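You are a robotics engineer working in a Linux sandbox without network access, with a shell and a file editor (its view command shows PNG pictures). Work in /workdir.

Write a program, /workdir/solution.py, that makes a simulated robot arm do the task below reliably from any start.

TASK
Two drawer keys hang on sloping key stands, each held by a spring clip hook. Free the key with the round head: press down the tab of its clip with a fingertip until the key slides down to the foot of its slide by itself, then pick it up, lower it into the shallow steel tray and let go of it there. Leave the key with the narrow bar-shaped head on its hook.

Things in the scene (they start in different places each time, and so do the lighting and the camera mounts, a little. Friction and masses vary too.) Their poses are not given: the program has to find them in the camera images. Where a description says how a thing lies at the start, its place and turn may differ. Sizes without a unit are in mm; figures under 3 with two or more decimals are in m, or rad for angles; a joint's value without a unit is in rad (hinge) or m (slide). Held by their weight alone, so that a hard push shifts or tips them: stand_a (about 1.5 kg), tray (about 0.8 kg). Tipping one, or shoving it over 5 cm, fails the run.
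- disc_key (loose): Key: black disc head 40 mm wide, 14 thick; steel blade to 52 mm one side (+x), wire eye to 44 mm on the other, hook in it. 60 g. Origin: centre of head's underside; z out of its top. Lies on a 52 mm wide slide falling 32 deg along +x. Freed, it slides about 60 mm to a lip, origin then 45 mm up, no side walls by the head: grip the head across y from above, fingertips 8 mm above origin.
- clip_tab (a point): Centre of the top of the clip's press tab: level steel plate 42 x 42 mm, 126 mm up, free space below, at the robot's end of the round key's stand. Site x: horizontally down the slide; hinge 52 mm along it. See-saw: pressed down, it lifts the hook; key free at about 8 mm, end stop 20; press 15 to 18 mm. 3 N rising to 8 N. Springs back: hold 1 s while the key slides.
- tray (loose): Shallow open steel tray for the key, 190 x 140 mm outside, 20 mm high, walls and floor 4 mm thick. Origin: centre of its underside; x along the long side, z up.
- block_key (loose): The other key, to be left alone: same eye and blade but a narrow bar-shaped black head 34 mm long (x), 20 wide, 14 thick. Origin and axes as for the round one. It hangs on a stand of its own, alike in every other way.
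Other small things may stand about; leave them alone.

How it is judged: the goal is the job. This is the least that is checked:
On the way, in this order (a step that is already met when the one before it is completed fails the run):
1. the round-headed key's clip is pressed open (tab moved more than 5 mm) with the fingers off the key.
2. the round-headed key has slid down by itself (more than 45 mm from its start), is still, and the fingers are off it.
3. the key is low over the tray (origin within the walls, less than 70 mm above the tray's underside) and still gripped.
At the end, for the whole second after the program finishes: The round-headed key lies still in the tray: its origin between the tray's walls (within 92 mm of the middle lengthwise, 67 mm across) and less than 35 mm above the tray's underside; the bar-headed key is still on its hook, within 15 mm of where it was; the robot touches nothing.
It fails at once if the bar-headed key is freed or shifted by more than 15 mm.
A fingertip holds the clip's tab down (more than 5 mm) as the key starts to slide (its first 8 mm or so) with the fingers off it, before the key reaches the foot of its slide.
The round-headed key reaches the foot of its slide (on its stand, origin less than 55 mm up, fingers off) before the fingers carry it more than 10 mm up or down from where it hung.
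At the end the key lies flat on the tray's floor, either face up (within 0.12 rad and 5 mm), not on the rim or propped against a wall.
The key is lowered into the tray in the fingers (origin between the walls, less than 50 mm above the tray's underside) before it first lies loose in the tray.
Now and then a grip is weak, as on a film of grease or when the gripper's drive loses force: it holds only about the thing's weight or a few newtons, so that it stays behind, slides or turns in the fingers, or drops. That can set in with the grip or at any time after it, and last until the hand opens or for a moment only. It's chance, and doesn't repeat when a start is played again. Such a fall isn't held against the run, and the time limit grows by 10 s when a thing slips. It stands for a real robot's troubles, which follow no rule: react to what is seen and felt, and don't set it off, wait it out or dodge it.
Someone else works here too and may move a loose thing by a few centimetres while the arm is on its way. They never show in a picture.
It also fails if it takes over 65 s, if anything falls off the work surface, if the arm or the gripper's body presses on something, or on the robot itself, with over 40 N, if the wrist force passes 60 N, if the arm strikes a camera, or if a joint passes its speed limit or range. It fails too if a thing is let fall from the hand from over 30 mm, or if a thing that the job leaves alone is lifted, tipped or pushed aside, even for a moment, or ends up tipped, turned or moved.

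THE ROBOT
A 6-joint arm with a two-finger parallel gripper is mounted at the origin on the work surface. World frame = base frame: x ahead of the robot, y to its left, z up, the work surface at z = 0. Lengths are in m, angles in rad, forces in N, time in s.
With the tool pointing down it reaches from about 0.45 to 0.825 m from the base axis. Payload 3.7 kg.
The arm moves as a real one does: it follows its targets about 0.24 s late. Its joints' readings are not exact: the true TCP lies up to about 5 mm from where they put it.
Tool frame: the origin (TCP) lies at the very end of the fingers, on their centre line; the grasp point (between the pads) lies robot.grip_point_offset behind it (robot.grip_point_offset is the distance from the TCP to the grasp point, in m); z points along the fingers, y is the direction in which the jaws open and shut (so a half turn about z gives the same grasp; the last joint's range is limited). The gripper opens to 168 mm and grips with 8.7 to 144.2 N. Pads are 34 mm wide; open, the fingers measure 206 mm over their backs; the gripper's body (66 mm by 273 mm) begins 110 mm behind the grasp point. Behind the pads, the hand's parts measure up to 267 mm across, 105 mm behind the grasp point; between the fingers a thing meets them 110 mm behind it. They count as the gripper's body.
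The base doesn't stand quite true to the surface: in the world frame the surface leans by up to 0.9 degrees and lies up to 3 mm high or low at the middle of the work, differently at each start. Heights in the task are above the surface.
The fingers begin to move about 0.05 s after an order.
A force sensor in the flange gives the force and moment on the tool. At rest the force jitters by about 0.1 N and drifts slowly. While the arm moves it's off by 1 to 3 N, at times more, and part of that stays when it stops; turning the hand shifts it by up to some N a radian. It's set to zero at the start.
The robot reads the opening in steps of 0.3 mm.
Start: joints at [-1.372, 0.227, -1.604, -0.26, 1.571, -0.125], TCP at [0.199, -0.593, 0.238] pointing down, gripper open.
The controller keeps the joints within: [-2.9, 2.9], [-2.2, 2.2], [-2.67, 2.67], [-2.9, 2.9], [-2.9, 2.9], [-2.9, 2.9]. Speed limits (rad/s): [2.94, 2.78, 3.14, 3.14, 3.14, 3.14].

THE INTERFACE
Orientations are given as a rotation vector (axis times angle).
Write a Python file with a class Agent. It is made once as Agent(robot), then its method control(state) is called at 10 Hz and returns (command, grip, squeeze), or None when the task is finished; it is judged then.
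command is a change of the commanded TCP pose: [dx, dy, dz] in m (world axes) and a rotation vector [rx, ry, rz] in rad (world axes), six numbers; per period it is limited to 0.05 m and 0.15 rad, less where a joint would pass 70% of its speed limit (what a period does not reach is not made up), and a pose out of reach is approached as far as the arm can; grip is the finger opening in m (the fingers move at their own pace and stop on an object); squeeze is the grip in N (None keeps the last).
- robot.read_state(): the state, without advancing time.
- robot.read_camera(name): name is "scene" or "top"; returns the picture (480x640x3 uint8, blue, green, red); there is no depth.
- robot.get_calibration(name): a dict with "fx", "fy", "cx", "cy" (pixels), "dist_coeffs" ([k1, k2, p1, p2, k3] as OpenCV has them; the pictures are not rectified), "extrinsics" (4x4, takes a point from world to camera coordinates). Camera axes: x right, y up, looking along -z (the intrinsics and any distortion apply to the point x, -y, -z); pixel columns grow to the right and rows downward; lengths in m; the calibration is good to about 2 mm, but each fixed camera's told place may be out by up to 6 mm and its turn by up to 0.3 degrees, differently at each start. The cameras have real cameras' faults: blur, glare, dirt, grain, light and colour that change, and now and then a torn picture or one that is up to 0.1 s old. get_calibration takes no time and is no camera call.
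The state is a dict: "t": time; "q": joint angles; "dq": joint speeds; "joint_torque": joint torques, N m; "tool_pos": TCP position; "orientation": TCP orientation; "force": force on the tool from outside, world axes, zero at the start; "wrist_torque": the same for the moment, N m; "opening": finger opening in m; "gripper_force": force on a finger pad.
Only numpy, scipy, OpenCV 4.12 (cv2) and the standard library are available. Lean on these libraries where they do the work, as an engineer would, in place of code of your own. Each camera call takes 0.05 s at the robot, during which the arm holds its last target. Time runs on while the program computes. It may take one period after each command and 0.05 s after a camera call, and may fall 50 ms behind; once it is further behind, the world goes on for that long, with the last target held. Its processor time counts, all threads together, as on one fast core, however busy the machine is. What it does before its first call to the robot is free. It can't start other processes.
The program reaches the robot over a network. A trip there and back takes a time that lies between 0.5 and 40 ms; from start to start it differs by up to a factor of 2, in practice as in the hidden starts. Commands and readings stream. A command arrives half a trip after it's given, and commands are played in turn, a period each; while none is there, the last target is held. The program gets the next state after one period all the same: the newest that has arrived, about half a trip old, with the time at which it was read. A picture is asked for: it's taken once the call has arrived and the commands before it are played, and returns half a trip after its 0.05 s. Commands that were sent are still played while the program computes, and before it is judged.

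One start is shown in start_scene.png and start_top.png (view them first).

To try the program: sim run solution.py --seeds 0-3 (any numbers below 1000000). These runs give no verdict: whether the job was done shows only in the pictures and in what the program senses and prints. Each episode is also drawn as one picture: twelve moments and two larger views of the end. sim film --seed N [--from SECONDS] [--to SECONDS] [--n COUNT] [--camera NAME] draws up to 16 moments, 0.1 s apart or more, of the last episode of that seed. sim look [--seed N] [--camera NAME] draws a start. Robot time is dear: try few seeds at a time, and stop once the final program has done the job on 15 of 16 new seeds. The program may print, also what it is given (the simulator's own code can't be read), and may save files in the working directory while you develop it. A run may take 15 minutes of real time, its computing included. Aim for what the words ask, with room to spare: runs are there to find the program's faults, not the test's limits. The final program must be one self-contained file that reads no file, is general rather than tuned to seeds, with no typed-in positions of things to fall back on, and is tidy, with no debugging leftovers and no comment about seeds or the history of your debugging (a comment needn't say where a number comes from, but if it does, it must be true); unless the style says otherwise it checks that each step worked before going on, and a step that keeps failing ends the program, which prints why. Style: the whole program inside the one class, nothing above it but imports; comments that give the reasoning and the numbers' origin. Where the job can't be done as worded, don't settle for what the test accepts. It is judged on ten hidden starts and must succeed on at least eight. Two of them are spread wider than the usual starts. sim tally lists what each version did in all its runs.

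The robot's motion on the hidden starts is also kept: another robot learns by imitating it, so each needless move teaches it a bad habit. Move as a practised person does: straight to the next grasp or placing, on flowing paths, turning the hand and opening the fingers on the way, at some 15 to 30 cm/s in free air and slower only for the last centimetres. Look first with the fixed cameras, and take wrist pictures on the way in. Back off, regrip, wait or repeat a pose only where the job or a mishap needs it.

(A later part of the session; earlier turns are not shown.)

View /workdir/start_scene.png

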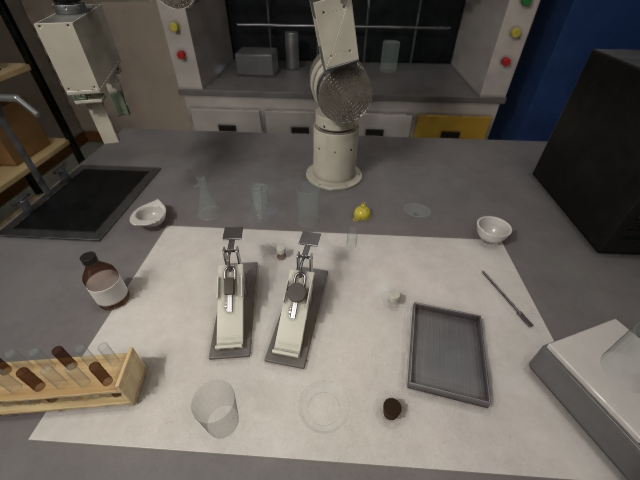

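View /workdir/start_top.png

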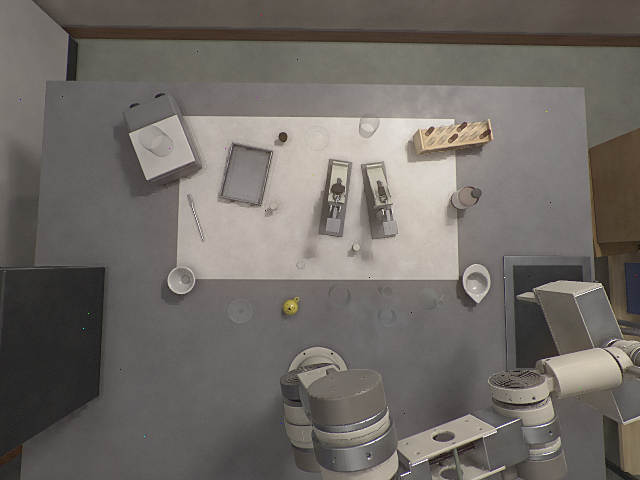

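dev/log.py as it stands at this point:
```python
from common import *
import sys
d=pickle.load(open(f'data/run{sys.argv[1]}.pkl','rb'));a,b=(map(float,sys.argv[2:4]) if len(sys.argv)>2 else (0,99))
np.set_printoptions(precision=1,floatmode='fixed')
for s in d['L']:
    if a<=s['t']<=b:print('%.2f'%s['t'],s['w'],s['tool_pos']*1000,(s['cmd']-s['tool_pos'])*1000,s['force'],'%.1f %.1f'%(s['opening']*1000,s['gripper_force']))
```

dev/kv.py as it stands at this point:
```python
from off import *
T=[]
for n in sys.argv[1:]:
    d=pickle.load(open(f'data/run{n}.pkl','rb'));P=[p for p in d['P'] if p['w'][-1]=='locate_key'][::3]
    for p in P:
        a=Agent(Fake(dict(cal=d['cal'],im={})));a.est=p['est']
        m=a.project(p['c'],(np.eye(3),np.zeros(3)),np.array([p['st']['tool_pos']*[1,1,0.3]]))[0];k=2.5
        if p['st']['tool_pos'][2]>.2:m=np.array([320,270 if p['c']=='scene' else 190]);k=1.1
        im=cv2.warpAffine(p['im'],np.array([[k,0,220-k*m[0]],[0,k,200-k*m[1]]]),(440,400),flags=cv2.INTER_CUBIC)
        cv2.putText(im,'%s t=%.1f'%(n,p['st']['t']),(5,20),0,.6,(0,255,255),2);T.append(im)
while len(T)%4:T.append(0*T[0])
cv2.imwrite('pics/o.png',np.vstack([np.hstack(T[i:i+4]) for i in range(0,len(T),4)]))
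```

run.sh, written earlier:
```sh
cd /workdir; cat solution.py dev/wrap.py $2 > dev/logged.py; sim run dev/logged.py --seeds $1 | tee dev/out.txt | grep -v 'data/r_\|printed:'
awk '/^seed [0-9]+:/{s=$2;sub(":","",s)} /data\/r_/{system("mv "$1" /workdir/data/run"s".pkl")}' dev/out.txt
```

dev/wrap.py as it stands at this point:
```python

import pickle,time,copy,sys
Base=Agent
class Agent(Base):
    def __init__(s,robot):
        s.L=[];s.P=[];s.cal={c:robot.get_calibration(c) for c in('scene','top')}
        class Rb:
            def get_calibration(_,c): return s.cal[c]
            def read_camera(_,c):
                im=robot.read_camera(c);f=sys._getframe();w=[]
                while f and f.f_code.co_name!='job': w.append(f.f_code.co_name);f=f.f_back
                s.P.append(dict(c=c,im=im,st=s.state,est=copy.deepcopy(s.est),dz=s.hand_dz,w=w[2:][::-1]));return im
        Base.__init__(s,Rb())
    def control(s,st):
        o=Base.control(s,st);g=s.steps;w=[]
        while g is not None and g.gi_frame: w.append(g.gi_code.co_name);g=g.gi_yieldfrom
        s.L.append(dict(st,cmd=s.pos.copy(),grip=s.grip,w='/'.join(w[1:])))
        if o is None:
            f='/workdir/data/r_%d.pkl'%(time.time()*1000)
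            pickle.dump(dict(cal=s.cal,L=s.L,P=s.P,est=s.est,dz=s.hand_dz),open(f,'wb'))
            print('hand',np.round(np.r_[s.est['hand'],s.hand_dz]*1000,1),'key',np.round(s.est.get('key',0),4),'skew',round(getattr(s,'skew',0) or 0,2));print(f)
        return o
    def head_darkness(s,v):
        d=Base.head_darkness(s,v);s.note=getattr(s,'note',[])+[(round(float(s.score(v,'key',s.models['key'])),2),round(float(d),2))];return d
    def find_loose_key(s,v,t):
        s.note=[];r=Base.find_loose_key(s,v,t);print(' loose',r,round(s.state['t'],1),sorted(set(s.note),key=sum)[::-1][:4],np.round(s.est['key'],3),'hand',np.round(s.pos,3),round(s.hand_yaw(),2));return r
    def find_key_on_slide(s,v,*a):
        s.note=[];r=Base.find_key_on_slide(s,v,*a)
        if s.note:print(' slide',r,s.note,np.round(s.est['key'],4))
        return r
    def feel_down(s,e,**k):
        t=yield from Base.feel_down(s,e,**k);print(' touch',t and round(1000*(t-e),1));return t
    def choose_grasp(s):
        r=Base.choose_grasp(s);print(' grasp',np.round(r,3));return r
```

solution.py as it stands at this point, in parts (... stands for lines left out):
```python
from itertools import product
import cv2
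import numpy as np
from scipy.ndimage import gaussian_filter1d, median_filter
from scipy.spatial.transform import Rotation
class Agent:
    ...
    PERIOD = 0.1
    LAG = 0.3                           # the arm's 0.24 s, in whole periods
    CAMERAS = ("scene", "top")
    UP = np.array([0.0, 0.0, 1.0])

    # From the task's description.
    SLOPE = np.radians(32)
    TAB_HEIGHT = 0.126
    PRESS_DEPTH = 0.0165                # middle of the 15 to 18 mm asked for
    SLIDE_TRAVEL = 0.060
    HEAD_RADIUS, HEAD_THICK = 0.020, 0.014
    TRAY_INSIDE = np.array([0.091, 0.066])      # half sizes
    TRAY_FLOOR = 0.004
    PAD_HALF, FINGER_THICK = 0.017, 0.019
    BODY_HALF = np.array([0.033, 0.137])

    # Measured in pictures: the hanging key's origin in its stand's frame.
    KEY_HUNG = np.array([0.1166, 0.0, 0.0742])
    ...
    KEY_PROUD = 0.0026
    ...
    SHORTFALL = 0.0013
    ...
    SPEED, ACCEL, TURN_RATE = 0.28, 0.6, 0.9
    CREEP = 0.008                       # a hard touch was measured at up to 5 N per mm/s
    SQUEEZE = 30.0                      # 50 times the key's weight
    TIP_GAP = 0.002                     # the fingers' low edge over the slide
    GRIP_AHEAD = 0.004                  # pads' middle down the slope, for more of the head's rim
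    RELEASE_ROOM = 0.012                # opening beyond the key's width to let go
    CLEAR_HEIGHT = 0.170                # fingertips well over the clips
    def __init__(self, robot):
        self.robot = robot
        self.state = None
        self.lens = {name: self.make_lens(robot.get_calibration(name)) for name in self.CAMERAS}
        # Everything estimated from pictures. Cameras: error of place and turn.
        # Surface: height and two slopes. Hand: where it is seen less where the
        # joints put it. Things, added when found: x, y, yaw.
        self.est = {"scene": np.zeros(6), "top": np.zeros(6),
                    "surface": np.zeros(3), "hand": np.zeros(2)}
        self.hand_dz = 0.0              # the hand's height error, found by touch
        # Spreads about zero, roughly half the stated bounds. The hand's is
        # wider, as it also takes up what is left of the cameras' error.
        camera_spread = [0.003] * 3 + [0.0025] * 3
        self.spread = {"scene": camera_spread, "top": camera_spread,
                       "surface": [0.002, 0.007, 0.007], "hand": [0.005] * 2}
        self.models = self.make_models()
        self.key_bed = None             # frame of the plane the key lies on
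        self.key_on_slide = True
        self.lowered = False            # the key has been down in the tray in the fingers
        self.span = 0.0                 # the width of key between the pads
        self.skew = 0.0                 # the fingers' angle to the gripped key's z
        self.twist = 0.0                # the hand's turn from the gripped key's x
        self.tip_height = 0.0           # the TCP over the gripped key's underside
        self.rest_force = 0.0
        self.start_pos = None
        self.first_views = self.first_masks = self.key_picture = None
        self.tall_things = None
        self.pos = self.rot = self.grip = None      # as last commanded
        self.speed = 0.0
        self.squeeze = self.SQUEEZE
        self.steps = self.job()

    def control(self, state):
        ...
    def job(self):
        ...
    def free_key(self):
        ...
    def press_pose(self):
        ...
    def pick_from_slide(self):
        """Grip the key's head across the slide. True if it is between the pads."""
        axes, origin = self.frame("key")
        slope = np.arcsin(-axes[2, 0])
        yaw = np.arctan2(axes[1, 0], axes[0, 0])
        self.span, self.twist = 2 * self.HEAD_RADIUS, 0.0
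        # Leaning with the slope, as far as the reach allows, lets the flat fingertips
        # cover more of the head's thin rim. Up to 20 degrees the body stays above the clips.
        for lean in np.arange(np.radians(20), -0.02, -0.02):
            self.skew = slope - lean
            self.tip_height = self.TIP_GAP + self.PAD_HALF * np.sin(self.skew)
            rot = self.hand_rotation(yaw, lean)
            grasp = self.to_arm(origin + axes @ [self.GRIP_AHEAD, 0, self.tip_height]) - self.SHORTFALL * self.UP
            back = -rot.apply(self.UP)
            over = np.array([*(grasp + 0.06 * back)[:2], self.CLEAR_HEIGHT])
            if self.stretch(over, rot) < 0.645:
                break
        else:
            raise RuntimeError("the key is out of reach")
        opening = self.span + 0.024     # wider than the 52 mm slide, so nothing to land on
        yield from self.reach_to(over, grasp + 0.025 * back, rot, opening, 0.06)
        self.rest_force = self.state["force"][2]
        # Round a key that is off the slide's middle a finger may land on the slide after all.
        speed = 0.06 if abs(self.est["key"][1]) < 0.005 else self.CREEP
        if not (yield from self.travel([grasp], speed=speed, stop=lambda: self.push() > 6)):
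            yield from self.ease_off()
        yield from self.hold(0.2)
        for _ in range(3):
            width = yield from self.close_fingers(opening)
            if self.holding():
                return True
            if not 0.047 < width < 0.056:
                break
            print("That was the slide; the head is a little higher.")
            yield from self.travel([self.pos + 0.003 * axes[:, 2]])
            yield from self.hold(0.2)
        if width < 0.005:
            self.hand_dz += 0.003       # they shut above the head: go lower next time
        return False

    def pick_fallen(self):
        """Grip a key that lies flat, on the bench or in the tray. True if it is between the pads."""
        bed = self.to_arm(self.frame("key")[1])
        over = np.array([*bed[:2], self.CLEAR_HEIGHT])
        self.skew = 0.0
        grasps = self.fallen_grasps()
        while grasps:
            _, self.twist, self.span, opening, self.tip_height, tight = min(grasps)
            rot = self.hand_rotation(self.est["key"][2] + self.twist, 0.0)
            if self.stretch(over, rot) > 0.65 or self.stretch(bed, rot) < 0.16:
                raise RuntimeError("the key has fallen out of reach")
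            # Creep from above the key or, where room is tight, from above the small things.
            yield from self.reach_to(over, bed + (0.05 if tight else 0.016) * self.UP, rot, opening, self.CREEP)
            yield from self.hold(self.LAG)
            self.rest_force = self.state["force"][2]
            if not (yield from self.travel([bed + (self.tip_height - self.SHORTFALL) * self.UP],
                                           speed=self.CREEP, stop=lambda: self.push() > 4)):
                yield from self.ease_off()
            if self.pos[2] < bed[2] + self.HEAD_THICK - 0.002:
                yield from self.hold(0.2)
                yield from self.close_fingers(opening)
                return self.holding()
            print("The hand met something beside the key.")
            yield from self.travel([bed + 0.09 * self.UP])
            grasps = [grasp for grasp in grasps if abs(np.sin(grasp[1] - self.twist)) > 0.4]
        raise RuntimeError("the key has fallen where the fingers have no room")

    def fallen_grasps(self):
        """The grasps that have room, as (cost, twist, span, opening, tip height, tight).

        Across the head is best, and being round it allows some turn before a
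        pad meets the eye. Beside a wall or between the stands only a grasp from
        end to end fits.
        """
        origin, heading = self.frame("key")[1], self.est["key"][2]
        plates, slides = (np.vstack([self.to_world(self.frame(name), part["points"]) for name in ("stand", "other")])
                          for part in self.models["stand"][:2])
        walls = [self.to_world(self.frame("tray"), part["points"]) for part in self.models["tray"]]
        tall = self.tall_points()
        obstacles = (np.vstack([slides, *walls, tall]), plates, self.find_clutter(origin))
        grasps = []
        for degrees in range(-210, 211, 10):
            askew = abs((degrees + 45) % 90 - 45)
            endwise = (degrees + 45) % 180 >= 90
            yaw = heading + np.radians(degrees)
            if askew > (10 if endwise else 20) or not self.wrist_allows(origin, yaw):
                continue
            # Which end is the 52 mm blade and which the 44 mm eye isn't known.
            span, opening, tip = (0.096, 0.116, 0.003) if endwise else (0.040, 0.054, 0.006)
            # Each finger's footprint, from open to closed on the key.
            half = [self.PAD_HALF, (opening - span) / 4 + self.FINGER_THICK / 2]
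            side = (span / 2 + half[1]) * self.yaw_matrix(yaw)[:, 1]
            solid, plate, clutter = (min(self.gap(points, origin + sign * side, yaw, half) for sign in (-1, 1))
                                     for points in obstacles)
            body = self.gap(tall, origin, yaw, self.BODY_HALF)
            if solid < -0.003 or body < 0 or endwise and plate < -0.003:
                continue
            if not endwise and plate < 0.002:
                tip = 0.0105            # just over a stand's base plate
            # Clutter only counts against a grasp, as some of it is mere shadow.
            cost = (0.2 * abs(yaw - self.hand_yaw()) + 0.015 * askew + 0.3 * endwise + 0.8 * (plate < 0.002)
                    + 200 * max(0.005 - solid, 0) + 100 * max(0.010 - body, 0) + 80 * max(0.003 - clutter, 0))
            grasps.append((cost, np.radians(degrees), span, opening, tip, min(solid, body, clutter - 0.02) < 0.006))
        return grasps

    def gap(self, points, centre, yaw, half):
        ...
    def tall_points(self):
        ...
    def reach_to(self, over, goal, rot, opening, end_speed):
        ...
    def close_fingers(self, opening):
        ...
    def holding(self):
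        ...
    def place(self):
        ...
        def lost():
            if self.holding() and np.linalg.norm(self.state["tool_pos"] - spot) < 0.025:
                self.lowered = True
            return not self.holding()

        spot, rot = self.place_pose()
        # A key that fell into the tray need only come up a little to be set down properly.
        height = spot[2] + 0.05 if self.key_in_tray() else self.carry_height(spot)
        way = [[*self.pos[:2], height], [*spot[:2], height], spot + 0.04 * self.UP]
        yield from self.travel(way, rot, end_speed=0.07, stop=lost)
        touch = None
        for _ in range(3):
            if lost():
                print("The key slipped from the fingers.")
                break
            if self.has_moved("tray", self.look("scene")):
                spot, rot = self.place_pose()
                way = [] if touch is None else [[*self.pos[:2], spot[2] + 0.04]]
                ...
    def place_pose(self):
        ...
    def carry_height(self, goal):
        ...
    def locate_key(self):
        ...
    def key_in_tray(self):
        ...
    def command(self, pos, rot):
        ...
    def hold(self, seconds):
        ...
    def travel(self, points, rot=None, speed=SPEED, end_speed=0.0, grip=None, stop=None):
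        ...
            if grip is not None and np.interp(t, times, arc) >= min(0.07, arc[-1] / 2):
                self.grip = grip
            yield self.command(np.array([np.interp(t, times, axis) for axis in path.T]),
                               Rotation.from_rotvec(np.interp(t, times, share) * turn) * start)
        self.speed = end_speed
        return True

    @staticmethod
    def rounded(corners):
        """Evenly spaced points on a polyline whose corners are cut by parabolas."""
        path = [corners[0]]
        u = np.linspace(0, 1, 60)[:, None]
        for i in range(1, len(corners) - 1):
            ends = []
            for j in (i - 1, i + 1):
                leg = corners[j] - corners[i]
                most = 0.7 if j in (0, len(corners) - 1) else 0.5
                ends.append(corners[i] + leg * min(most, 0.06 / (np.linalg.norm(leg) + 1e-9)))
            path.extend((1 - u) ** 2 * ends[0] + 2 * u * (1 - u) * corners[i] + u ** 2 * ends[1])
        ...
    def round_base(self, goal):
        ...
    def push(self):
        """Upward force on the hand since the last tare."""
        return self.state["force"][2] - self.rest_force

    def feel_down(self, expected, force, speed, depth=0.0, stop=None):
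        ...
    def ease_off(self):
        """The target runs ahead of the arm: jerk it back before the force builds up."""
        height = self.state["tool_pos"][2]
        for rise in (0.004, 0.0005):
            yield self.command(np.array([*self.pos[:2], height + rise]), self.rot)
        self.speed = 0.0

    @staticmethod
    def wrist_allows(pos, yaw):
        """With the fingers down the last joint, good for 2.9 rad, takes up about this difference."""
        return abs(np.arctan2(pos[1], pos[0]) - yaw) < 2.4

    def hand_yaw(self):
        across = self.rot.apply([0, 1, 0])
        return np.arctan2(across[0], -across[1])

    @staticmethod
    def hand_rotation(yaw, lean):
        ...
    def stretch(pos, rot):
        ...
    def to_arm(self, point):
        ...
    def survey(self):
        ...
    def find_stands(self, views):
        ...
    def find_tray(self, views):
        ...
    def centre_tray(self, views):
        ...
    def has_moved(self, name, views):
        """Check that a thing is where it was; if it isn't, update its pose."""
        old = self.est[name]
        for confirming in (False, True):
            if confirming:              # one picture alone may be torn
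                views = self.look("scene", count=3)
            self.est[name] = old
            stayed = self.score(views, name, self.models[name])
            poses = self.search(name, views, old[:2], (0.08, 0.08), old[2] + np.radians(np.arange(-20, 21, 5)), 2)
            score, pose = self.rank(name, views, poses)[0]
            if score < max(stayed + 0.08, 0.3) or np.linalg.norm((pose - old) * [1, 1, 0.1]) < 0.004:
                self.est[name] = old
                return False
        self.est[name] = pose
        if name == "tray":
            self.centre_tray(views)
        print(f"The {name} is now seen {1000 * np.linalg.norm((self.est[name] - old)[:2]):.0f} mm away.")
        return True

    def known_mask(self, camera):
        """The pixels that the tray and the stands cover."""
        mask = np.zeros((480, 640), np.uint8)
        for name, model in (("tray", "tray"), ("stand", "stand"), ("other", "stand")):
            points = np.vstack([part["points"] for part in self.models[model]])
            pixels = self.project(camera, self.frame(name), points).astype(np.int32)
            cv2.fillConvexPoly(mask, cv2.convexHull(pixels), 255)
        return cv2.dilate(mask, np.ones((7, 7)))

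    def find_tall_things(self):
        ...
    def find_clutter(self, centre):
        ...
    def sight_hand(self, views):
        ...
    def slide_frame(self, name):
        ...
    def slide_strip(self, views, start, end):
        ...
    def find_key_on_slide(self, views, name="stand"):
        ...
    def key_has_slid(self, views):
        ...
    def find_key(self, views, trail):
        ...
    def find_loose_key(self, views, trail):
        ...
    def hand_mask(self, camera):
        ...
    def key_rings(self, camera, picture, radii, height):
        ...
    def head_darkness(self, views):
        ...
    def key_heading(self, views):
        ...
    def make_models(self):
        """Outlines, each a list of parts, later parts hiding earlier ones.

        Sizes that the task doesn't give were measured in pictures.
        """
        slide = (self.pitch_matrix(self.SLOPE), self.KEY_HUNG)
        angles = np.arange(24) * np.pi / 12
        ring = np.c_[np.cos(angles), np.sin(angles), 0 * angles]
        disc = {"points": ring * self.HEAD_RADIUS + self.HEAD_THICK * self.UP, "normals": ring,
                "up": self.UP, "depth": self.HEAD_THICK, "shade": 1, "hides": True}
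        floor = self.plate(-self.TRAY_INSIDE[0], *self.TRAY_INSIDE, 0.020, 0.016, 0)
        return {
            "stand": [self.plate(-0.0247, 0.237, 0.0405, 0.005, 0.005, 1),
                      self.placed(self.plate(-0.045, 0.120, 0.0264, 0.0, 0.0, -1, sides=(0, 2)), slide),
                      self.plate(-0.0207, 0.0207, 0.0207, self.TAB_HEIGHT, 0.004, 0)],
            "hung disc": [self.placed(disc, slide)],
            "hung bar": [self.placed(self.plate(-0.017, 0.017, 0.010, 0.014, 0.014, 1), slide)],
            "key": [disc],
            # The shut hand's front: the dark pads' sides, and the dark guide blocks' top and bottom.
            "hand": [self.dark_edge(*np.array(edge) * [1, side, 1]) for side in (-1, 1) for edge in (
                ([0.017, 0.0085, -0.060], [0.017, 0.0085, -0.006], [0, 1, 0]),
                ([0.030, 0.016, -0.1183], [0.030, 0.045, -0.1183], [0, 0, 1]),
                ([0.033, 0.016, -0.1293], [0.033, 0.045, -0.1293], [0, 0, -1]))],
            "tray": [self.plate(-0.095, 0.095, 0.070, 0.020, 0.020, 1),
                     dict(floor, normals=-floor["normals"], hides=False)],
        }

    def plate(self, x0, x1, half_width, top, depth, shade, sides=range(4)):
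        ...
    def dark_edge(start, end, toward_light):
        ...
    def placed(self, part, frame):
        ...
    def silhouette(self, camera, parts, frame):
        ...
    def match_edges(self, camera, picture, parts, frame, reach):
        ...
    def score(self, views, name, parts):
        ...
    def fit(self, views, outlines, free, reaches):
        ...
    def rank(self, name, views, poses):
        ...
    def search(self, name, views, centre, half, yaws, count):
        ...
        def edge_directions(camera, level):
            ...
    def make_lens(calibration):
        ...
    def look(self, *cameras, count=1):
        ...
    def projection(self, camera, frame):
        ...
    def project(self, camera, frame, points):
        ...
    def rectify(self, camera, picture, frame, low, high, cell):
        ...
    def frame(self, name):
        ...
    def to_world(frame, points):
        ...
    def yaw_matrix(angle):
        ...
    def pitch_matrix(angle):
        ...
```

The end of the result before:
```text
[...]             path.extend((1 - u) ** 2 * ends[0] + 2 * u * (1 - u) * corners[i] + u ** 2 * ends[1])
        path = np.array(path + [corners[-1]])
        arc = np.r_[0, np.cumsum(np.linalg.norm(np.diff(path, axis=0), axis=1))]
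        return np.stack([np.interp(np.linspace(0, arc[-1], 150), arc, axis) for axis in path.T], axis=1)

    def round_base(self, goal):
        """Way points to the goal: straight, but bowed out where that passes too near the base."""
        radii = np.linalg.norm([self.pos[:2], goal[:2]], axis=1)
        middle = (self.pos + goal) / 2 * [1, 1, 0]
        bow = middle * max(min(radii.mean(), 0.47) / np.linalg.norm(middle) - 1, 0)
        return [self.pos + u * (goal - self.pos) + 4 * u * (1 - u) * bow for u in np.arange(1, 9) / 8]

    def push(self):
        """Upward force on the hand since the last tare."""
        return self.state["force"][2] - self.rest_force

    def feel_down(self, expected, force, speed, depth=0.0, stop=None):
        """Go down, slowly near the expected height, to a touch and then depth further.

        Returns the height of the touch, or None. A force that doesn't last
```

```bash
cd /workdir; python3 - <<'E'
s=open('solution.py').read()
def sub(a,b,new):
    global s
    i=s.index(a);j=s.index(b,i);s=s[:i]+new+s[j:]
def rep(a,b,n=1):
    global s
    assert s.count(a)==n,a
    s=s.replace(a,b)
sub('    def pick_fallen','    def gap(','''    def pick_fallen(self):
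        """Grip a key that lies flat, on the bench or in the tray. True if it is between the pads."""
        bed = self.to_arm(self.frame("key")[1])
        over = np.array([*bed[:2], self.CLEAR_HEIGHT])
        opening = self.HEAD_WIDTH + 0.014
        self.skew = 0.0
        grasps = self.fallen_grasps(opening)
        while grasps:
            _, yaw, self.tip_height, tight = min(grasps)
            self.twist = yaw - self.est["key"][2]
            rot = self.hand_rotation(yaw, 0.0)
            if self.stretch(over, rot) > 0.65 or self.stretch(bed, rot) < 0.16:
                raise RuntimeError("the key has fallen out of reach")
            # Creep from above the key or, where room is tight, from above the small things.
            yield from self.reach_to(over, bed + (0.05 if tight else 0.016) * self.UP, rot, opening, self.CREEP)
            yield from self.hold(self.LAG)
            self.rest_force = self.state["force"][2]
            if not (yield from self.travel([bed + (self.tip_height - self.SHORTFALL) * self.UP],
                                           speed=self.CREEP, stop=lambda: self.push() > 4)):
                yield from self.ease_off()
            if self.pos[2] < bed[2] + self.HEAD_THICK - 0.002:
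                yield from self.hold(0.2)
                yield from self.close_fingers(opening)
                return self.holding()
            print("The hand met something beside the key.")
            yield from self.travel([bed + 0.09 * self.UP])
            grasps = [grasp for grasp in grasps if abs(np.sin(grasp[1] - yaw)) > 0.5]
        raise RuntimeError("the key has fallen where the fingers have no room")

    def fallen_grasps(self, opening):
        """The grasps that have room, as (cost, yaw, tip height, tight).

        The fingertips pass over the low blade and eye, so the round head can be
        taken from any side.
        """
        origin, heading = self.frame("key")[1], self.est["key"][2]
        plates, slides = (np.vstack([self.to_world(self.frame(name), part["points"]) for name in ("stand", "other")])
                          for part in self.models["stand"][:2])
        walls = [self.to_world(self.frame("tray"), part["points"]) for part in self.models["tray"]]
        tall = self.tall_points()
        obstacles = (np.vstack([slides, *walls, tall]), plates, self.find_clutter(origin))
        # Each finger's footprint, from open to closed on the key.
        half = [self.PAD_HALF, (opening - self.HEAD_WIDTH) / 4 + self.FINGER_THICK / 2]
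        grasps = []
        for yaw in np.radians(np.arange(-90, 91, 6)):
            side = (self.HEAD_WIDTH / 2 + half[1]) * self.yaw_matrix(yaw)[:, 1]
            solid, plate, clutter = (min(self.gap(points, origin + sign * side, yaw, half) for sign in (-1, 1))
                                     for points in obstacles)
            body = self.gap(tall, origin, yaw, self.BODY_HALF)
            if solid < -0.003 or body < 0 or not self.wrist_allows(origin, yaw):
                continue
            over_plate = plate < 0.002  # a stand's base plate leaves only the top of the rim
            # Clutter only counts against a grasp, as some of it is mere shadow.
            cost = (0.2 * abs(yaw - self.hand_yaw()) + 0.4 * np.sin(yaw - heading) ** 2 + 0.8 * over_plate
                    + 200 * max(0.005 - solid, 0) + 100 * max(0.010 - body, 0) + 80 * max(0.003 - clutter, 0))
            grasps.append((cost, yaw, 0.0105 if over_plate else 0.007, min(solid, body, clutter - 0.02) < 0.005))
        return grasps

''')
rep('HEAD_RADIUS, HEAD_THICK = 0.020, 0.014','HEAD_WIDTH, HEAD_THICK = 0.040, 0.014')
rep('self.span, self.twist = 2 * self.HEAD_RADIUS, 0.0','self.twist = 0.0')
sub('        self.span = 0.0','        self.skew = 0.0  ','')
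rep('ring * self.HEAD_RADIUS','ring * self.HEAD_WIDTH / 2')
s=s.replace('self.span','self.HEAD_WIDTH')
rep('''        self.rest_force = 0.0
''','''        self.rest_force = 0.0           # the force sensor's last reading in free air
''')
rep('"""Upward force on the hand since the last tare."""','"""Upward force on the hand from what it touches."""')
rep('''            if self.holding() and np.linalg.norm(self.state["tool_pos"] - spot) < 0.025:''','''            """Checked every period; also notes when the held key gets down to the tray's rim."""
            if self.holding() and np.linalg.norm(self.state["tool_pos"] - spot) < 0.025:''')
rep("gets down to the tray's rim","comes within 25 mm of the floor")
rep('''        return abs(self.state["opening"] - self.HEAD_WIDTH) < 0.0065
''','''        """The fingers are told to shut, so only the head can keep them this far apart."""
        return abs(self.state["opening"] - self.HEAD_WIDTH) < 0.0065
''')
rep('''            if self.has_moved("tray", self.look("scene")):
                spot, rot = self.place_pose()
''','''            before = self.est["tray"]
            # A few millimetres are within the room left to the walls.
            if self.has_moved("tray", self.look("scene")) and self.pose_distance(self.est["tray"], before) > 0.008:
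                spot, rot = self.place_pose()
''')
rep('np.linalg.norm((pose - old) * [1, 1, 0.1]) < 0.004','self.pose_distance(pose, old) < 0.004')
rep('''    def known_mask(''','''    @staticmethod
    def pose_distance(first, second):
        """About how far the end of a thing 0.2 m long lies apart in two poses."""
        return np.linalg.norm((first - second) * [1, 1, 0.1])

    def known_mask(''')
open('solution.py','w').write(s)
w=open('dev/wrap.py').read();w=w[:w.index('    def choose_grasp')];open('dev/wrap.py','w').write(w)
w=open('dev/end.py').read();w=w[:w.index('    def fallen')].replace(">20",">10")+'''    def fallen_grasps(s,o):
        g=[x for x in Base.fallen_grasps(s,o) if abs(np.sin(x[1]-s.est['key'][2]))>.95];print(' grasp',g and np.round(min(g),3));return g
''';open('dev/end.py','w').write(w)
E
bash dev/run.sh 22-23 dev/end.py
```

```text
seed 22: ran (27.88 s, 0.47 s of it while the program computed)
  peaks (forces smoothed over 0.04 s; joint_speed as a share of its limit): {'wrist_N': 16.53, 'joint_speed': 0.46}
     touch 0.5
     slide True [(0.81, 0.7)] [0.0638 0.0003 0.    ]
     FORCED DROP at 0.25 11.2
    The key slipped from the fingers.
     loose True 12.1 [(0.73, 0.53), (0.37, 0.29), (0.36, 0.18), (0.28, 0.25)] [0.562 0.047 0.   ] hand [ 0.593 -0.026  0.153] 0.04
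     grasp [0.604 1.257 0.007 1.   ]
     touch 0.2
     loose True 26.3 [(0.73, 0.41), (0.71, 0.41), (0.36, 0.27), (0.32, 0.23)] [ 0.602 -0.077  0.175] hand [ 0.608 -0.079  0.18 ] 1.26
    The round-headed key lies in the tray.
    hand [-1.7 -1.4 -0.5] key [ 0.6023 -0.0774  0.1745] skew 0
seed 23: ran (20.74 s, 0.32 s of it while the program computed)
  peaks (forces smoothed over 0.04 s; joint_speed as a share of its limit): {'wrist_N': 15.19, 'joint_speed': 0.48}; upsets: ['tray was moved 27 mm at 10.2 s']
     touch 8.4
     slide True [(0.69, 0.82)] [0.0634 0.0012 0.    ]
     FORCED DROP at 0.29 10.1
    The key slipped from the fingers.
    The tray is now seen 27 mm away.
     loose True 11.0 [(0.66, 0.71), (0.35, 0.31), (0.4, 0.25), (0.35, 0.1)] [ 0.69  -0.094 -1.484] hand [0.648 0.063 0.181] 0.19
     grasp [0.416 0.105 0.007 1.   ]
    The hand met something beside the key.
    Stopped: the key has fallen where the fingers have no room
    hand [-9.4 -0.9 -8.4] key [ 0.6897 -0.0944 -1.4835] skew 0
seed 22 drawn, picture: /workdir/pics/film_55_22.png
seed 23 drawn, picture: /workdir/pics/film_55_23.png
2 run
```

```bash
cd /workdir; python3 dev/log.py 23 | grep -B4 -A2 ease_off | cut -c1-120; python3 dev/kv.py 22 23; python3 -c "
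import pickle;print(pickle.load(open('data/run23.pkl','rb'))['est'])"
```

View /workdir/pics/o.png

```text
18.02 pick_fallen/travel [699.1 -93.7  24.7] [-0.0  0.2 -3.3] [-4.6  3.3  0.3] 54.1 0.0
18.12 pick_fallen/travel [699.1 -93.7  23.9] [-0.0  0.2 -3.3] [-4.8  3.2  0.7] 54.1 0.0
18.22 pick_fallen/travel [699.1 -93.7  23.1] [-0.0  0.2 -3.3] [-4.4  2.9  0.2] 54.1 0.0
18.32 pick_fallen/travel [699.2 -93.8  22.4] [-0.1  0.3 -3.4] [-5.5  3.7  3.9] 54.1 2.3
18.42 pick_fallen/ease_off [699.7 -93.9  22.4] [-0.7  0.4  4.0] [-6.7  4.2  9.7] 54.1 4.8
18.52 pick_fallen/ease_off [700.2 -94.0  22.3] [-1.1  0.5  0.6] [-7.5  4.5 14.9] 54.1 7.5
18.62 pick_fallen/travel [700.1 -94.0  22.4] [-1.0  0.5  2.9] [-2.8  2.7  6.3] 54.1 3.1
18.72 pick_fallen/travel [699.1 -93.7  22.8] [-0.0  0.2  9.7] [-4.5  3.4 -0.1] 54.1 0.0
{'scene': array([-1.49665194e-03,  2.50981777e-03,  7.39458685e-04, -7.30696924e-05,
        5.30332555e-04, -4.72872817e-04]), 'top': array([ 0.00148971, -0.00250705,  0.00078396, -0.00133565, -0.00175651,
       -0.00067178]), 'surface': array([ 0.00067706,  0.00510702, -0.00183601]), 'hand': array([-0.00940488, -0.00093383]), 'stand': array([ 0.46749165, -0.17273054, -0.11344957]), 'other': array([ 5.06013722e-01, -3.78748544e-04,  2.57460760e-02]), 'tray': array([ 0.64257221,  0.17005438, -0.07247477]), 'key': array([ 0.68968521, -0.09442396, -1.48352986])}
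```

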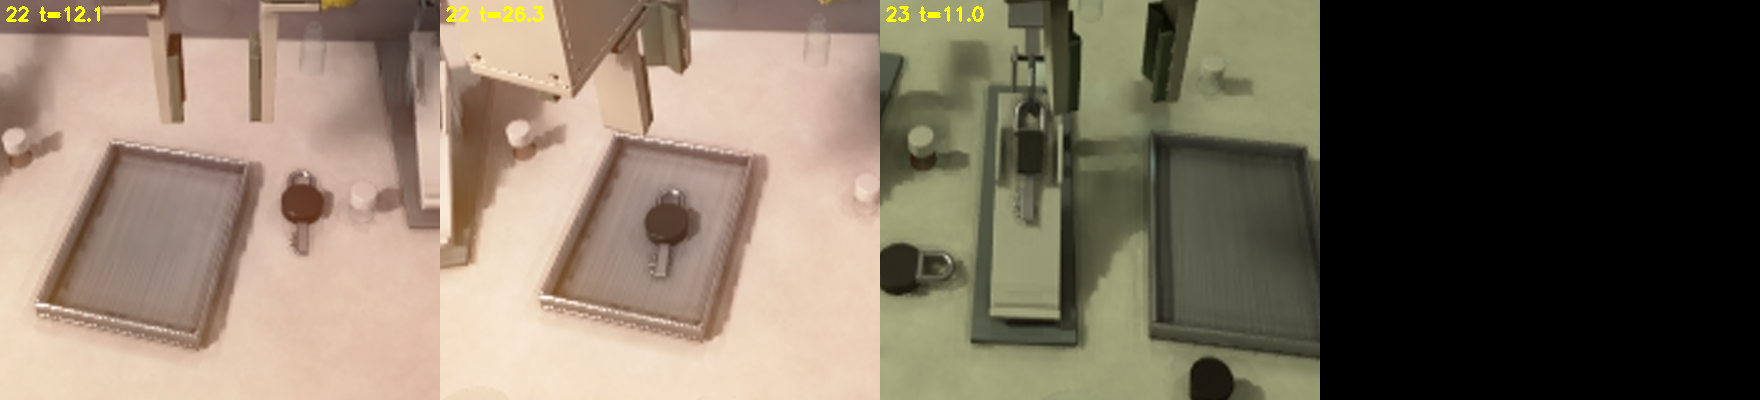

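```bash
cd /workdir; python3 - <<'E'
s=open('solution.py').read()
def rep(a,b,n=1):
    global s
    assert s.count(a)==n,a
    s=s.replace(a,b)
rep('''        The fingertips pass over the low blade and eye, so the round head can be
        taken from any side.
''','''        Face up, the round head can be taken from any side, as the fingertips pass
        over the low blade and eye. Across the key is best: that works face down too.
''')
rep('0.4 * np.sin(yaw - heading) ** 2 + 0.8 * over_plate','0.8 * np.sin(yaw - heading) ** 2 + over_plate')
rep('for yaw in np.radians(np.arange(-90, 91, 6)):','for yaw in self.hand_yaw() + np.radians(np.arange(-174, 175, 6)):')
open('solution.py','w').write(s)
E
sed -n '/def feel_down/,/outline fitting/p' solution.py; awk 'length>120' solution.py; python3 -m pyflakes solution.py 2>&1 | head -3; sim run solution.py --seeds 100-107
```

```text
    def feel_down(self, expected, force, speed, depth=0.0, stop=None):
        """Go down, slowly near the expected height, to a touch and then depth further.

        Returns the height of the touch, or None. A force that doesn't last
        while pressing on was jitter, and the search goes on.
        """
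        readings, touch = [], None
        while stop is None or not stop():
            height = self.state["tool_pos"][2]
            left = self.pos[2] - (expected - 0.022 if touch is None else touch - depth)
            if left < 1e-6:
                break
            pace = np.clip(3 * (self.pos[2] - expected - 0.004), speed, 0.07)
            yield self.command(self.pos - min(pace * self.PERIOD, left) * self.UP, self.rot)
            # The sensor's zero wanders, so take it just before the touch is due.
            early = self.state["tool_pos"][2] > expected + 0.012
            if not readings or early and touch is None:
                readings.append(self.state["force"][2])
                self.rest_force = np.median(readings[-5:])
            if self.push() < (5 if early else force):   # braking alone gives 2 to 3 N
                touch = None
            elif touch is None:
                touch = (height + self.state["tool_pos"][2]) / 2
            if self.push() > 14:        # the clip's spring gives at most 8 N: this is solid
                break
        return touch

    def ease_off(self):
        """The target runs ahead of the arm: jerk it back before the force builds up."""
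        height = self.state["tool_pos"][2]
        for rise in (0.004, 0.0005):
            yield self.command(np.array([*self.pos[:2], height + rise]), self.rot)
        self.speed = 0.0

    @staticmethod
    def wrist_allows(pos, yaw):
        """With the fingers down the last joint, good for 2.9 rad, takes up about this difference."""
        return abs(np.arctan2(pos[1], pos[0]) - yaw) < 2.4

    def hand_yaw(self):
        across = self.rot.apply([0, 1, 0])
        return np.arctan2(across[0], -across[1])

    @staticmethod
    def hand_rotation(yaw, lean):
        """Fingers down, jaws across the heading yaw, wrist leaning along that heading."""
        return Rotation.from_euler("ZYX", [yaw, lean, np.pi])

    @staticmethod
    def stretch(pos, rot):
        """Distance from shoulder to fourth joint for a pose; the straight arm gives 0.66.

        The link lengths come from a fit of the arm's TCP readings to its joints.
        """
        fingers = rot.apply([0, 0, 1])
        x, y, z = (pos - 0.3134 * fingers).T
        heading = np.arctan2(y, x) - np.arcsin(0.078 / np.hypot(x, y))
        cos, sin = np.cos(heading), np.sin(heading)
        lean = np.arctan2(-fingers[..., 0] * cos - fingers[..., 1] * sin, -fingers[..., 2])
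        return np.hypot(x * cos + y * sin - 0.2302 * np.cos(lean), z + 0.2302 * np.sin(lean) - 0.3096)

    def to_arm(self, point):
        """The position to command for the TCP to be at a point seen in the pictures."""
        return point - [*self.est["hand"], self.hand_dz]

    # ------------------------------------------------------- finding things

    def survey(self):
        """Find both stands and the tray, and tell the round head from the bar."""
        for _ in range(3):
            views = self.look(*self.CAMERAS, count=3)
            if self.find_stands(views) and self.find_tray(views):
                self.first_views = views
                self.key_picture = self.slide_strip(views, -0.02, 0.052)    # head and blade
                self.first_masks = {camera: self.known_mask(camera) for camera in views}
                self.tall_things = self.find_tall_things()
                return
        raise RuntimeError("could not make out the two stands, their keys and the tray")

    def find_stands(self, views):
        # Search all that the arm reaches; the tabs are at the robot's end.
        poses = self.search("stand", views, (0.5, 0.0), (0.27, 0.55), np.radians(np.arange(-64, 65, 4)), 8)
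        ranked = self.rank("stand", views, poses)
        first = ranked[0][1]
        # A second fit along the same slide is the same stand.
        apart = [(score, pose) for score, pose in ranked
                 if (abs(np.r_[(pose - first)[:2], 0] @ self.yaw_matrix(first[2]))[:2] > [0.25, 0.07]).any()]
        if not apart or apart[0][0] < 0.4:
            return False
        self.est["stand"], self.est["other"] = first, apart[0][1]
        stands = ["stand", "other"]
        # The same shapes in two views also tell the cameras' errors and the surface's lean.
        free = [*stands, *self.CAMERAS, "surface"]
        self.fit(views, {name: self.models["stand"] for name in stands}, free, (5, 4, 3, 2))
        roundness = [self.score(views, name, self.models["hung disc"])
                     - self.score(views, name, self.models["hung bar"]) for name in stands]
        if roundness[1] > roundness[0]:
            self.est["stand"], self.est["other"] = self.est["other"], self.est["stand"]
        self.fit(views, {"stand": self.models["stand"] + self.models["hung disc"],
                         "other": self.models["stand"] + self.models["hung bar"]}, free, (3, 2, 2))
        return abs(roundness[0] - roundness[1]) > 0.15 and max(roundness) > 0

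    def find_tray(self, views):
        poses = self.search("tray", views, (0.58, 0.0), (0.27, 0.55), np.radians(np.arange(-90, 90, 5)), 5)
        score, self.est["tray"] = self.rank("tray", views, poses)[0]
        self.centre_tray(views)
        return score > 0.35

    def centre_tray(self, views):
        """A wall's shadow can draw the fit a centimetre aside, so try starts all round."""
        pose, fits = self.est["tray"], []
        for shift in ((0, 0, 0), (0.01, 0, 0), (-0.01, 0, 0), (0, 0.01, 0), (0, -0.01, 0)):
            self.est["tray"] = pose + shift
            fits.append((self.fit(views, {"tray": self.models["tray"]}, ["tray"], (3, 2)), self.est["tray"]))
        self.est["tray"] = max(fits, key=lambda fit: fit[0])[1]

    def has_moved(self, name, views):
        """Check that a thing is where it was; if it isn't, update its pose."""
        old = self.est[name]
        for confirming in (False, True):
            if confirming:              # one picture alone may be torn
                views = self.look("scene", count=3)
            self.est[name] = old
            stayed = self.score(views, name, self.models[name])
            poses = self.search(name, views, old[:2], (0.08, 0.08), old[2] + np.radians(np.arange(-20, 21, 5)), 2)
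            score, pose = self.rank(name, views, poses)[0]
            if score < max(stayed + 0.08, 0.3) or self.pose_distance(pose, old) < 0.004:
                self.est[name] = old
                return False
        self.est[name] = pose
        if name == "tray":
            self.centre_tray(views)
        print(f"The {name} is now seen {1000 * np.linalg.norm((self.est[name] - old)[:2]):.0f} mm away.")
        return True

    @staticmethod
    def pose_distance(first, second):
        """About how far the end of a thing 0.2 m long lies apart in two poses."""
        return np.linalg.norm((first - second) * [1, 1, 0.1])

    def known_mask(self, camera):
        """The pixels that the tray and the stands cover."""
        mask = np.zeros((480, 640), np.uint8)
        for name, model in (("tray", "tray"), ("stand", "stand"), ("other", "stand")):
            points = np.vstack([part["points"] for part in self.models[model]])
            pixels = self.project(camera, self.frame(name), points).astype(np.int32)
            cv2.fillConvexPoly(mask, cv2.convexHull(pixels), 255)
        return cv2.dilate(mask, np.ones((7, 7)))

    def find_tall_things(self):
        """Points at the clips' height, round the tray, where both cameras see something dark."""
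        cell, half = 0.005, np.array([0.33, 0.33])
        plane = (np.eye(3), self.frame("tray")[1] + self.TAB_HEIGHT * self.UP)
        solid = True
        for camera, picture in self.first_views.items():
            flat, known = (self.rectify(camera, image, plane, -half, half, cell)
                           for image in (picture.clip(0, 255), self.first_masks[camera]))
            solid = solid & (known == 0) & (flat < 0.82 * cv2.medianBlur(flat.astype(np.uint8), 25))
        solid = cv2.morphologyEx(solid.astype(np.uint8), cv2.MORPH_OPEN, np.ones((3, 3), np.uint8))
        return plane[1] + (np.argwhere(solid) * cell - half) @ np.eye(2, 3)

    def find_clutter(self, centre):
        """Points a few centimetres up, near a place, where both first pictures show an edge."""
        cell, half = 0.003, np.array([0.12, 0.12])
        points = []
        for height in (0.03, 0.045, 0.06, 0.075):
            plane = (np.eye(3), centre + height * self.UP)
            solid = True
            for camera, picture in self.first_views.items():
                flat, known = (self.rectify(camera, image, plane, -half, half, cell)
                               for image in (picture, self.first_masks[camera]))
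                slope = np.hypot(*np.gradient(cv2.GaussianBlur(np.log(flat + 12), (0, 0), 0.7)))
                edge = slope > max(4 * np.percentile(slope, 25), 0.015)
                # What a stand hides from the scene camera, the top camera must tell alone.
                solid = solid & (edge & (known == 0) if camera == "top" else edge | (known > 0))
            _, labels, stats, _ = cv2.connectedComponentsWithStats(solid.astype(np.uint8))
            solid &= stats[labels, cv2.CC_STAT_AREA] >= 10      # smaller specks are grain
            points.append(plane[1] + (np.argwhere(solid) * cell - half) @ np.eye(2, 3))
        return np.vstack(points)

    def sight_hand(self, views):
        """See the resting fingers in the same camera as the key, so that its errors cancel.

        One camera can't tell distance, but the touch on the tab has fixed the height.
        """
        if self.fit(views, {"hand": self.models["hand"]}, ["hand"], (4, 3, 2, 2)) < 0.5:
            self.est["hand"] = np.zeros(2)

    def slide_frame(self, name):
        """The plane a key slides on, from where it hangs."""
        stand = self.frame(name)
        axes = stand[0] @ self.pitch_matrix(self.SLOPE)
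        return axes, self.to_world(stand, self.KEY_HUNG) + self.KEY_PROUD * axes[:, 2]

    def slide_strip(self, views, start, end):
        """The scene camera's picture of part of the round key's slide, 1 mm to a pixel."""
        return self.rectify("scene", views["scene"], self.slide_frame("stand"),
                            np.array([start, -0.022]), np.array([end, 0.022]), 0.001)

    def find_key_on_slide(self, views, name="stand"):
        """Look for the round head low on a slide; the key's x is then how far it has slid."""
        self.key_bed = self.slide_frame(name)
        poses = [np.array([x, 0.0, 0.0]) for x in np.arange(0.036, 0.08, 0.012)]
        score, (x, y, _) = self.rank("key", views, poses)[0]
        self.est["key"] = np.array([x, y, 0.0])
        self.key_on_slide = score > 0.45 and abs(y) < 0.018 and self.head_darkness(views) > 0.12
        return self.key_on_slide

    def key_has_slid(self, views):
        """True if the key is at the foot. Glare can pale its head; then match its first picture."""
        if not self.find_key_on_slide(views):
            match = cv2.matchTemplate(self.slide_strip(views, -0.02, 0.125), self.key_picture,
                                      cv2.TM_CCOEFF_NORMED)
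            self.est["key"] = np.array([0.001 * match.argmax(), 0.0, 0.0])
            self.key_on_slide = match.max() > 0.4
        return self.key_on_slide and self.est["key"][0] > 0.8 * self.SLIDE_TRAVEL

    def find_key(self, views, trail):
        if not self.lowered and any(self.find_key_on_slide(views, name) for name in ("stand", "other")):
            return True
        self.key_on_slide = False
        return self.find_loose_key(views, trail)

    def find_loose_key(self, views, trail):
        """Look near the trail for a dark disc that wasn't there at first, on the bench or in the tray."""
        cell, low, high = 0.004, trail.min(axis=0) - 0.2, trail.max(axis=0) + 0.2
        surface, tray = self.frame("surface"), self.frame("tray")
        plane = (surface[0], surface[1] + 0.01 * self.UP)       # about the head's middle
        found = []
        for camera, picture in views.items():
            now, first = (np.log(self.rectify(camera, image, plane, low, high, cell) + 12)
                          for image in (picture, self.first_views[camera]))
            spots = np.minimum(*(cv2.GaussianBlur(image, (0, 0), 6) - cv2.GaussianBlur(image, (0, 0), 3)
                                 for image in (now, now - first)))
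            spots[self.rectify(camera, self.hand_mask(camera), plane, low, high, cell) > 0] = 0
            poses = [np.r_[trail[-1], 0.0]]
            while len(poses) < 14 and spots.max() > 0.03:
                i, j = np.unravel_index(spots.argmax(), spots.shape)
                cv2.circle(spots, (int(j), int(i)), 7, 0, -1)
                poses.append(np.array([low[0] + i * cell, low[1] + j * cell, 0.0]))
            view = {camera: picture}
            for pose in poses:
                inside = (abs((pose - tray[1]) @ tray[0])[:2] < self.TRAY_INSIDE).all()
                self.key_bed = (surface[0], surface[1] + inside * self.TRAY_FLOOR * self.UP)
                score, self.est["key"] = self.rank("key", view, [pose])[0]
                darkness = self.head_darkness(view)
                # Less proof is needed right where it was felt to be set down.
                credit = 0.35 * (self.lowered and np.linalg.norm(self.est["key"][:2] - trail[-1]) < 0.02)
                if score + credit > 0.45 and darkness > 0.05 and score + darkness + credit > 0.75:
                    merit = self.score(views, "key", self.models["key"]) + self.head_darkness(views) + credit
                    found.append((merit, self.est["key"], self.key_bed))
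        if not found:
            return False
        _, self.est["key"], self.key_bed = max(found, key=lambda entry: entry[0])
        self.est["key"][2] = self.key_heading(views)
        return True

    def hand_mask(self, camera):
        """The pixels that the gripper's body and fingers cover."""
        inner = self.state["opening"] / 2
        boxes = [((-0.035, 0.035), (-0.14, 0.14), (-0.26, -0.108))]
        boxes += [((-self.PAD_HALF, self.PAD_HALF), (side * inner, side * (inner + self.FINGER_THICK)), (-0.11, 0))
                  for side in (-1, 1)]
        mask = np.zeros((480, 640), np.uint8)
        for box in boxes:
            pixels = self.project(camera, self.frame("hand"), np.array(list(product(*box))))
            cv2.fillConvexPoly(mask, cv2.convexHull(pixels.astype(np.int32)), 255)
        return mask

    def key_rings(self, camera, picture, radii, height):
        """Log brightness on circles round the key: a row per radius, a column per 5 degrees."""
        angles = np.radians(np.arange(-90, 270, 5))
        points = [[r * np.cos(a), r * np.sin(a), height] for r in radii for a in angles]
        pixels = self.project(camera, (self.key_bed[0], self.frame("key")[1]), np.array(points))
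        pixels = pixels.reshape(len(radii), -1, 2).astype(np.float32)
        return np.log(cv2.remap(picture, pixels, None, cv2.INTER_LINEAR) + 12)

    def head_darkness(self, views):
        """By how much, in log brightness, nearly all of the head is darker than its surroundings."""
        rings = [self.key_rings(camera, picture, (0.005, 0.01, 0.015, 0.024), self.HEAD_THICK)
                 for camera, picture in views.items()]
        return np.mean([np.percentile(ring[-1], 60) - np.percentile(ring[:-1], 90) for ring in rings])

    def key_heading(self, views):
        """The line of blade and eye: new detail on both sides of the head, beyond its shadow."""
        detail = 0
        radii = np.arange(0.032, 0.047, 0.002)
        for camera, picture in views.items():
            # Glints and dark steel both stand out from a median; a shadow's edge does not.
            now, first = (self.key_rings(camera, image, radii, 0.007)
                          for image in (picture, self.first_views[camera]))
            fine = [abs(rings - median_filter(rings, size=(1, 15), mode="wrap")) for rings in (now, now - first)]
            detail = detail + np.minimum(*fine).clip(max=0.3).mean(axis=0)
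        detail = gaussian_filter1d(detail, 2, mode="wrap")
        return np.radians(-90 + 5 * np.argmax(detail[:36] * detail[36:]))

    # ------------------------------------------------------ outline fitting
seed 100: ran (18.14 s, 0.32 s of it while the program computed)
  peaks (forces smoothed over 0.04 s; joint_speed as a share of its limit): {'wrist_N': 15.52, 'joint_speed': 0.46}
  printed:
    The round-headed key lies in the tray.
seed 101: ran (17.17 s, 0.44 s of it while the program computed)
  peaks (forces smoothed over 0.04 s; joint_speed as a share of its limit): {'wrist_N': 10.03, 'joint_speed': 0.49}
  printed:
    The round-headed key lies in the tray.
seed 102: ran (17.34 s, 0.33 s of it while the program computed)
  peaks (forces smoothed over 0.04 s; joint_speed as a share of its limit): {'wrist_N': 10.82, 'joint_speed': 0.47}; upsets: ['tray was moved 26 mm at 10.9 s']
  printed:
    The tray is now seen 25 mm away.
    The round-headed key lies in the tray.
seed 103: ran (18.38 s, 0.39 s of it while the program computed)
  peaks (forces smoothed over 0.04 s; joint_speed as a share of its limit): {'wrist_N': 10.45, 'joint_speed': 0.47}; upsets: ['tray was moved 18 mm at 11.7 s']
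  printed:
    The tray is now seen 13 mm away.
    The round-headed key lies in the tray.
seed 104: ran (15.51 s, 0.33 s of it while the program computed)
  peaks (forces smoothed over 0.04 s; joint_speed as a share of its limit): {'wrist_N': 9.42, 'joint_speed': 0.48}
  printed:
    The round-headed key lies in the tray.
seed 105: ran (17.37 s, 0.34 s of it while the program computed)
  peaks (forces smoothed over 0.04 s; joint_speed as a share of its limit): {'wrist_N': 8.28, 'joint_speed': 0.46}; upsets: ['tray was moved 29 mm at 10.8 s']
  printed:
    The tray is now seen 30 mm away.
    The round-headed key lies in the tray.
seed 106: ran (17.73 s, 0.42 s of it while the program computed)
  peaks (forces smoothed over 0.04 s; joint_speed as a share of its limit): {'wrist_N': 6.89, 'joint_speed': 0.47}
  printed:
    The round-headed key lies in the tray.
seed 107: ran (18.37 s, 0.45 s of it while the program computed)
  peaks (forces smoothed over 0.04 s; joint_speed as a share of its limit): {'wrist_N': 9.51, 'joint_speed': 0.45}
  printed:
    The round-headed key lies in the tray.
seed 100 drawn, picture: /workdir/pics/film_63_100.png
seed 101 drawn, picture: /workdir/pics/film_63_101.png
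seed 102 drawn, picture: /workdir/pics/film_63_102.png
seed 103 drawn, picture: /workdir/pics/film_63_103.png
seed 104 drawn, picture: /workdir/pics/film_63_104.png
seed 105 drawn, picture: /workdir/pics/film_63_105.png
seed 106 drawn, picture: /workdir/pics/film_63_106.png
seed 107 drawn, picture: /workdir/pics/film_63_107.png
8 run
```

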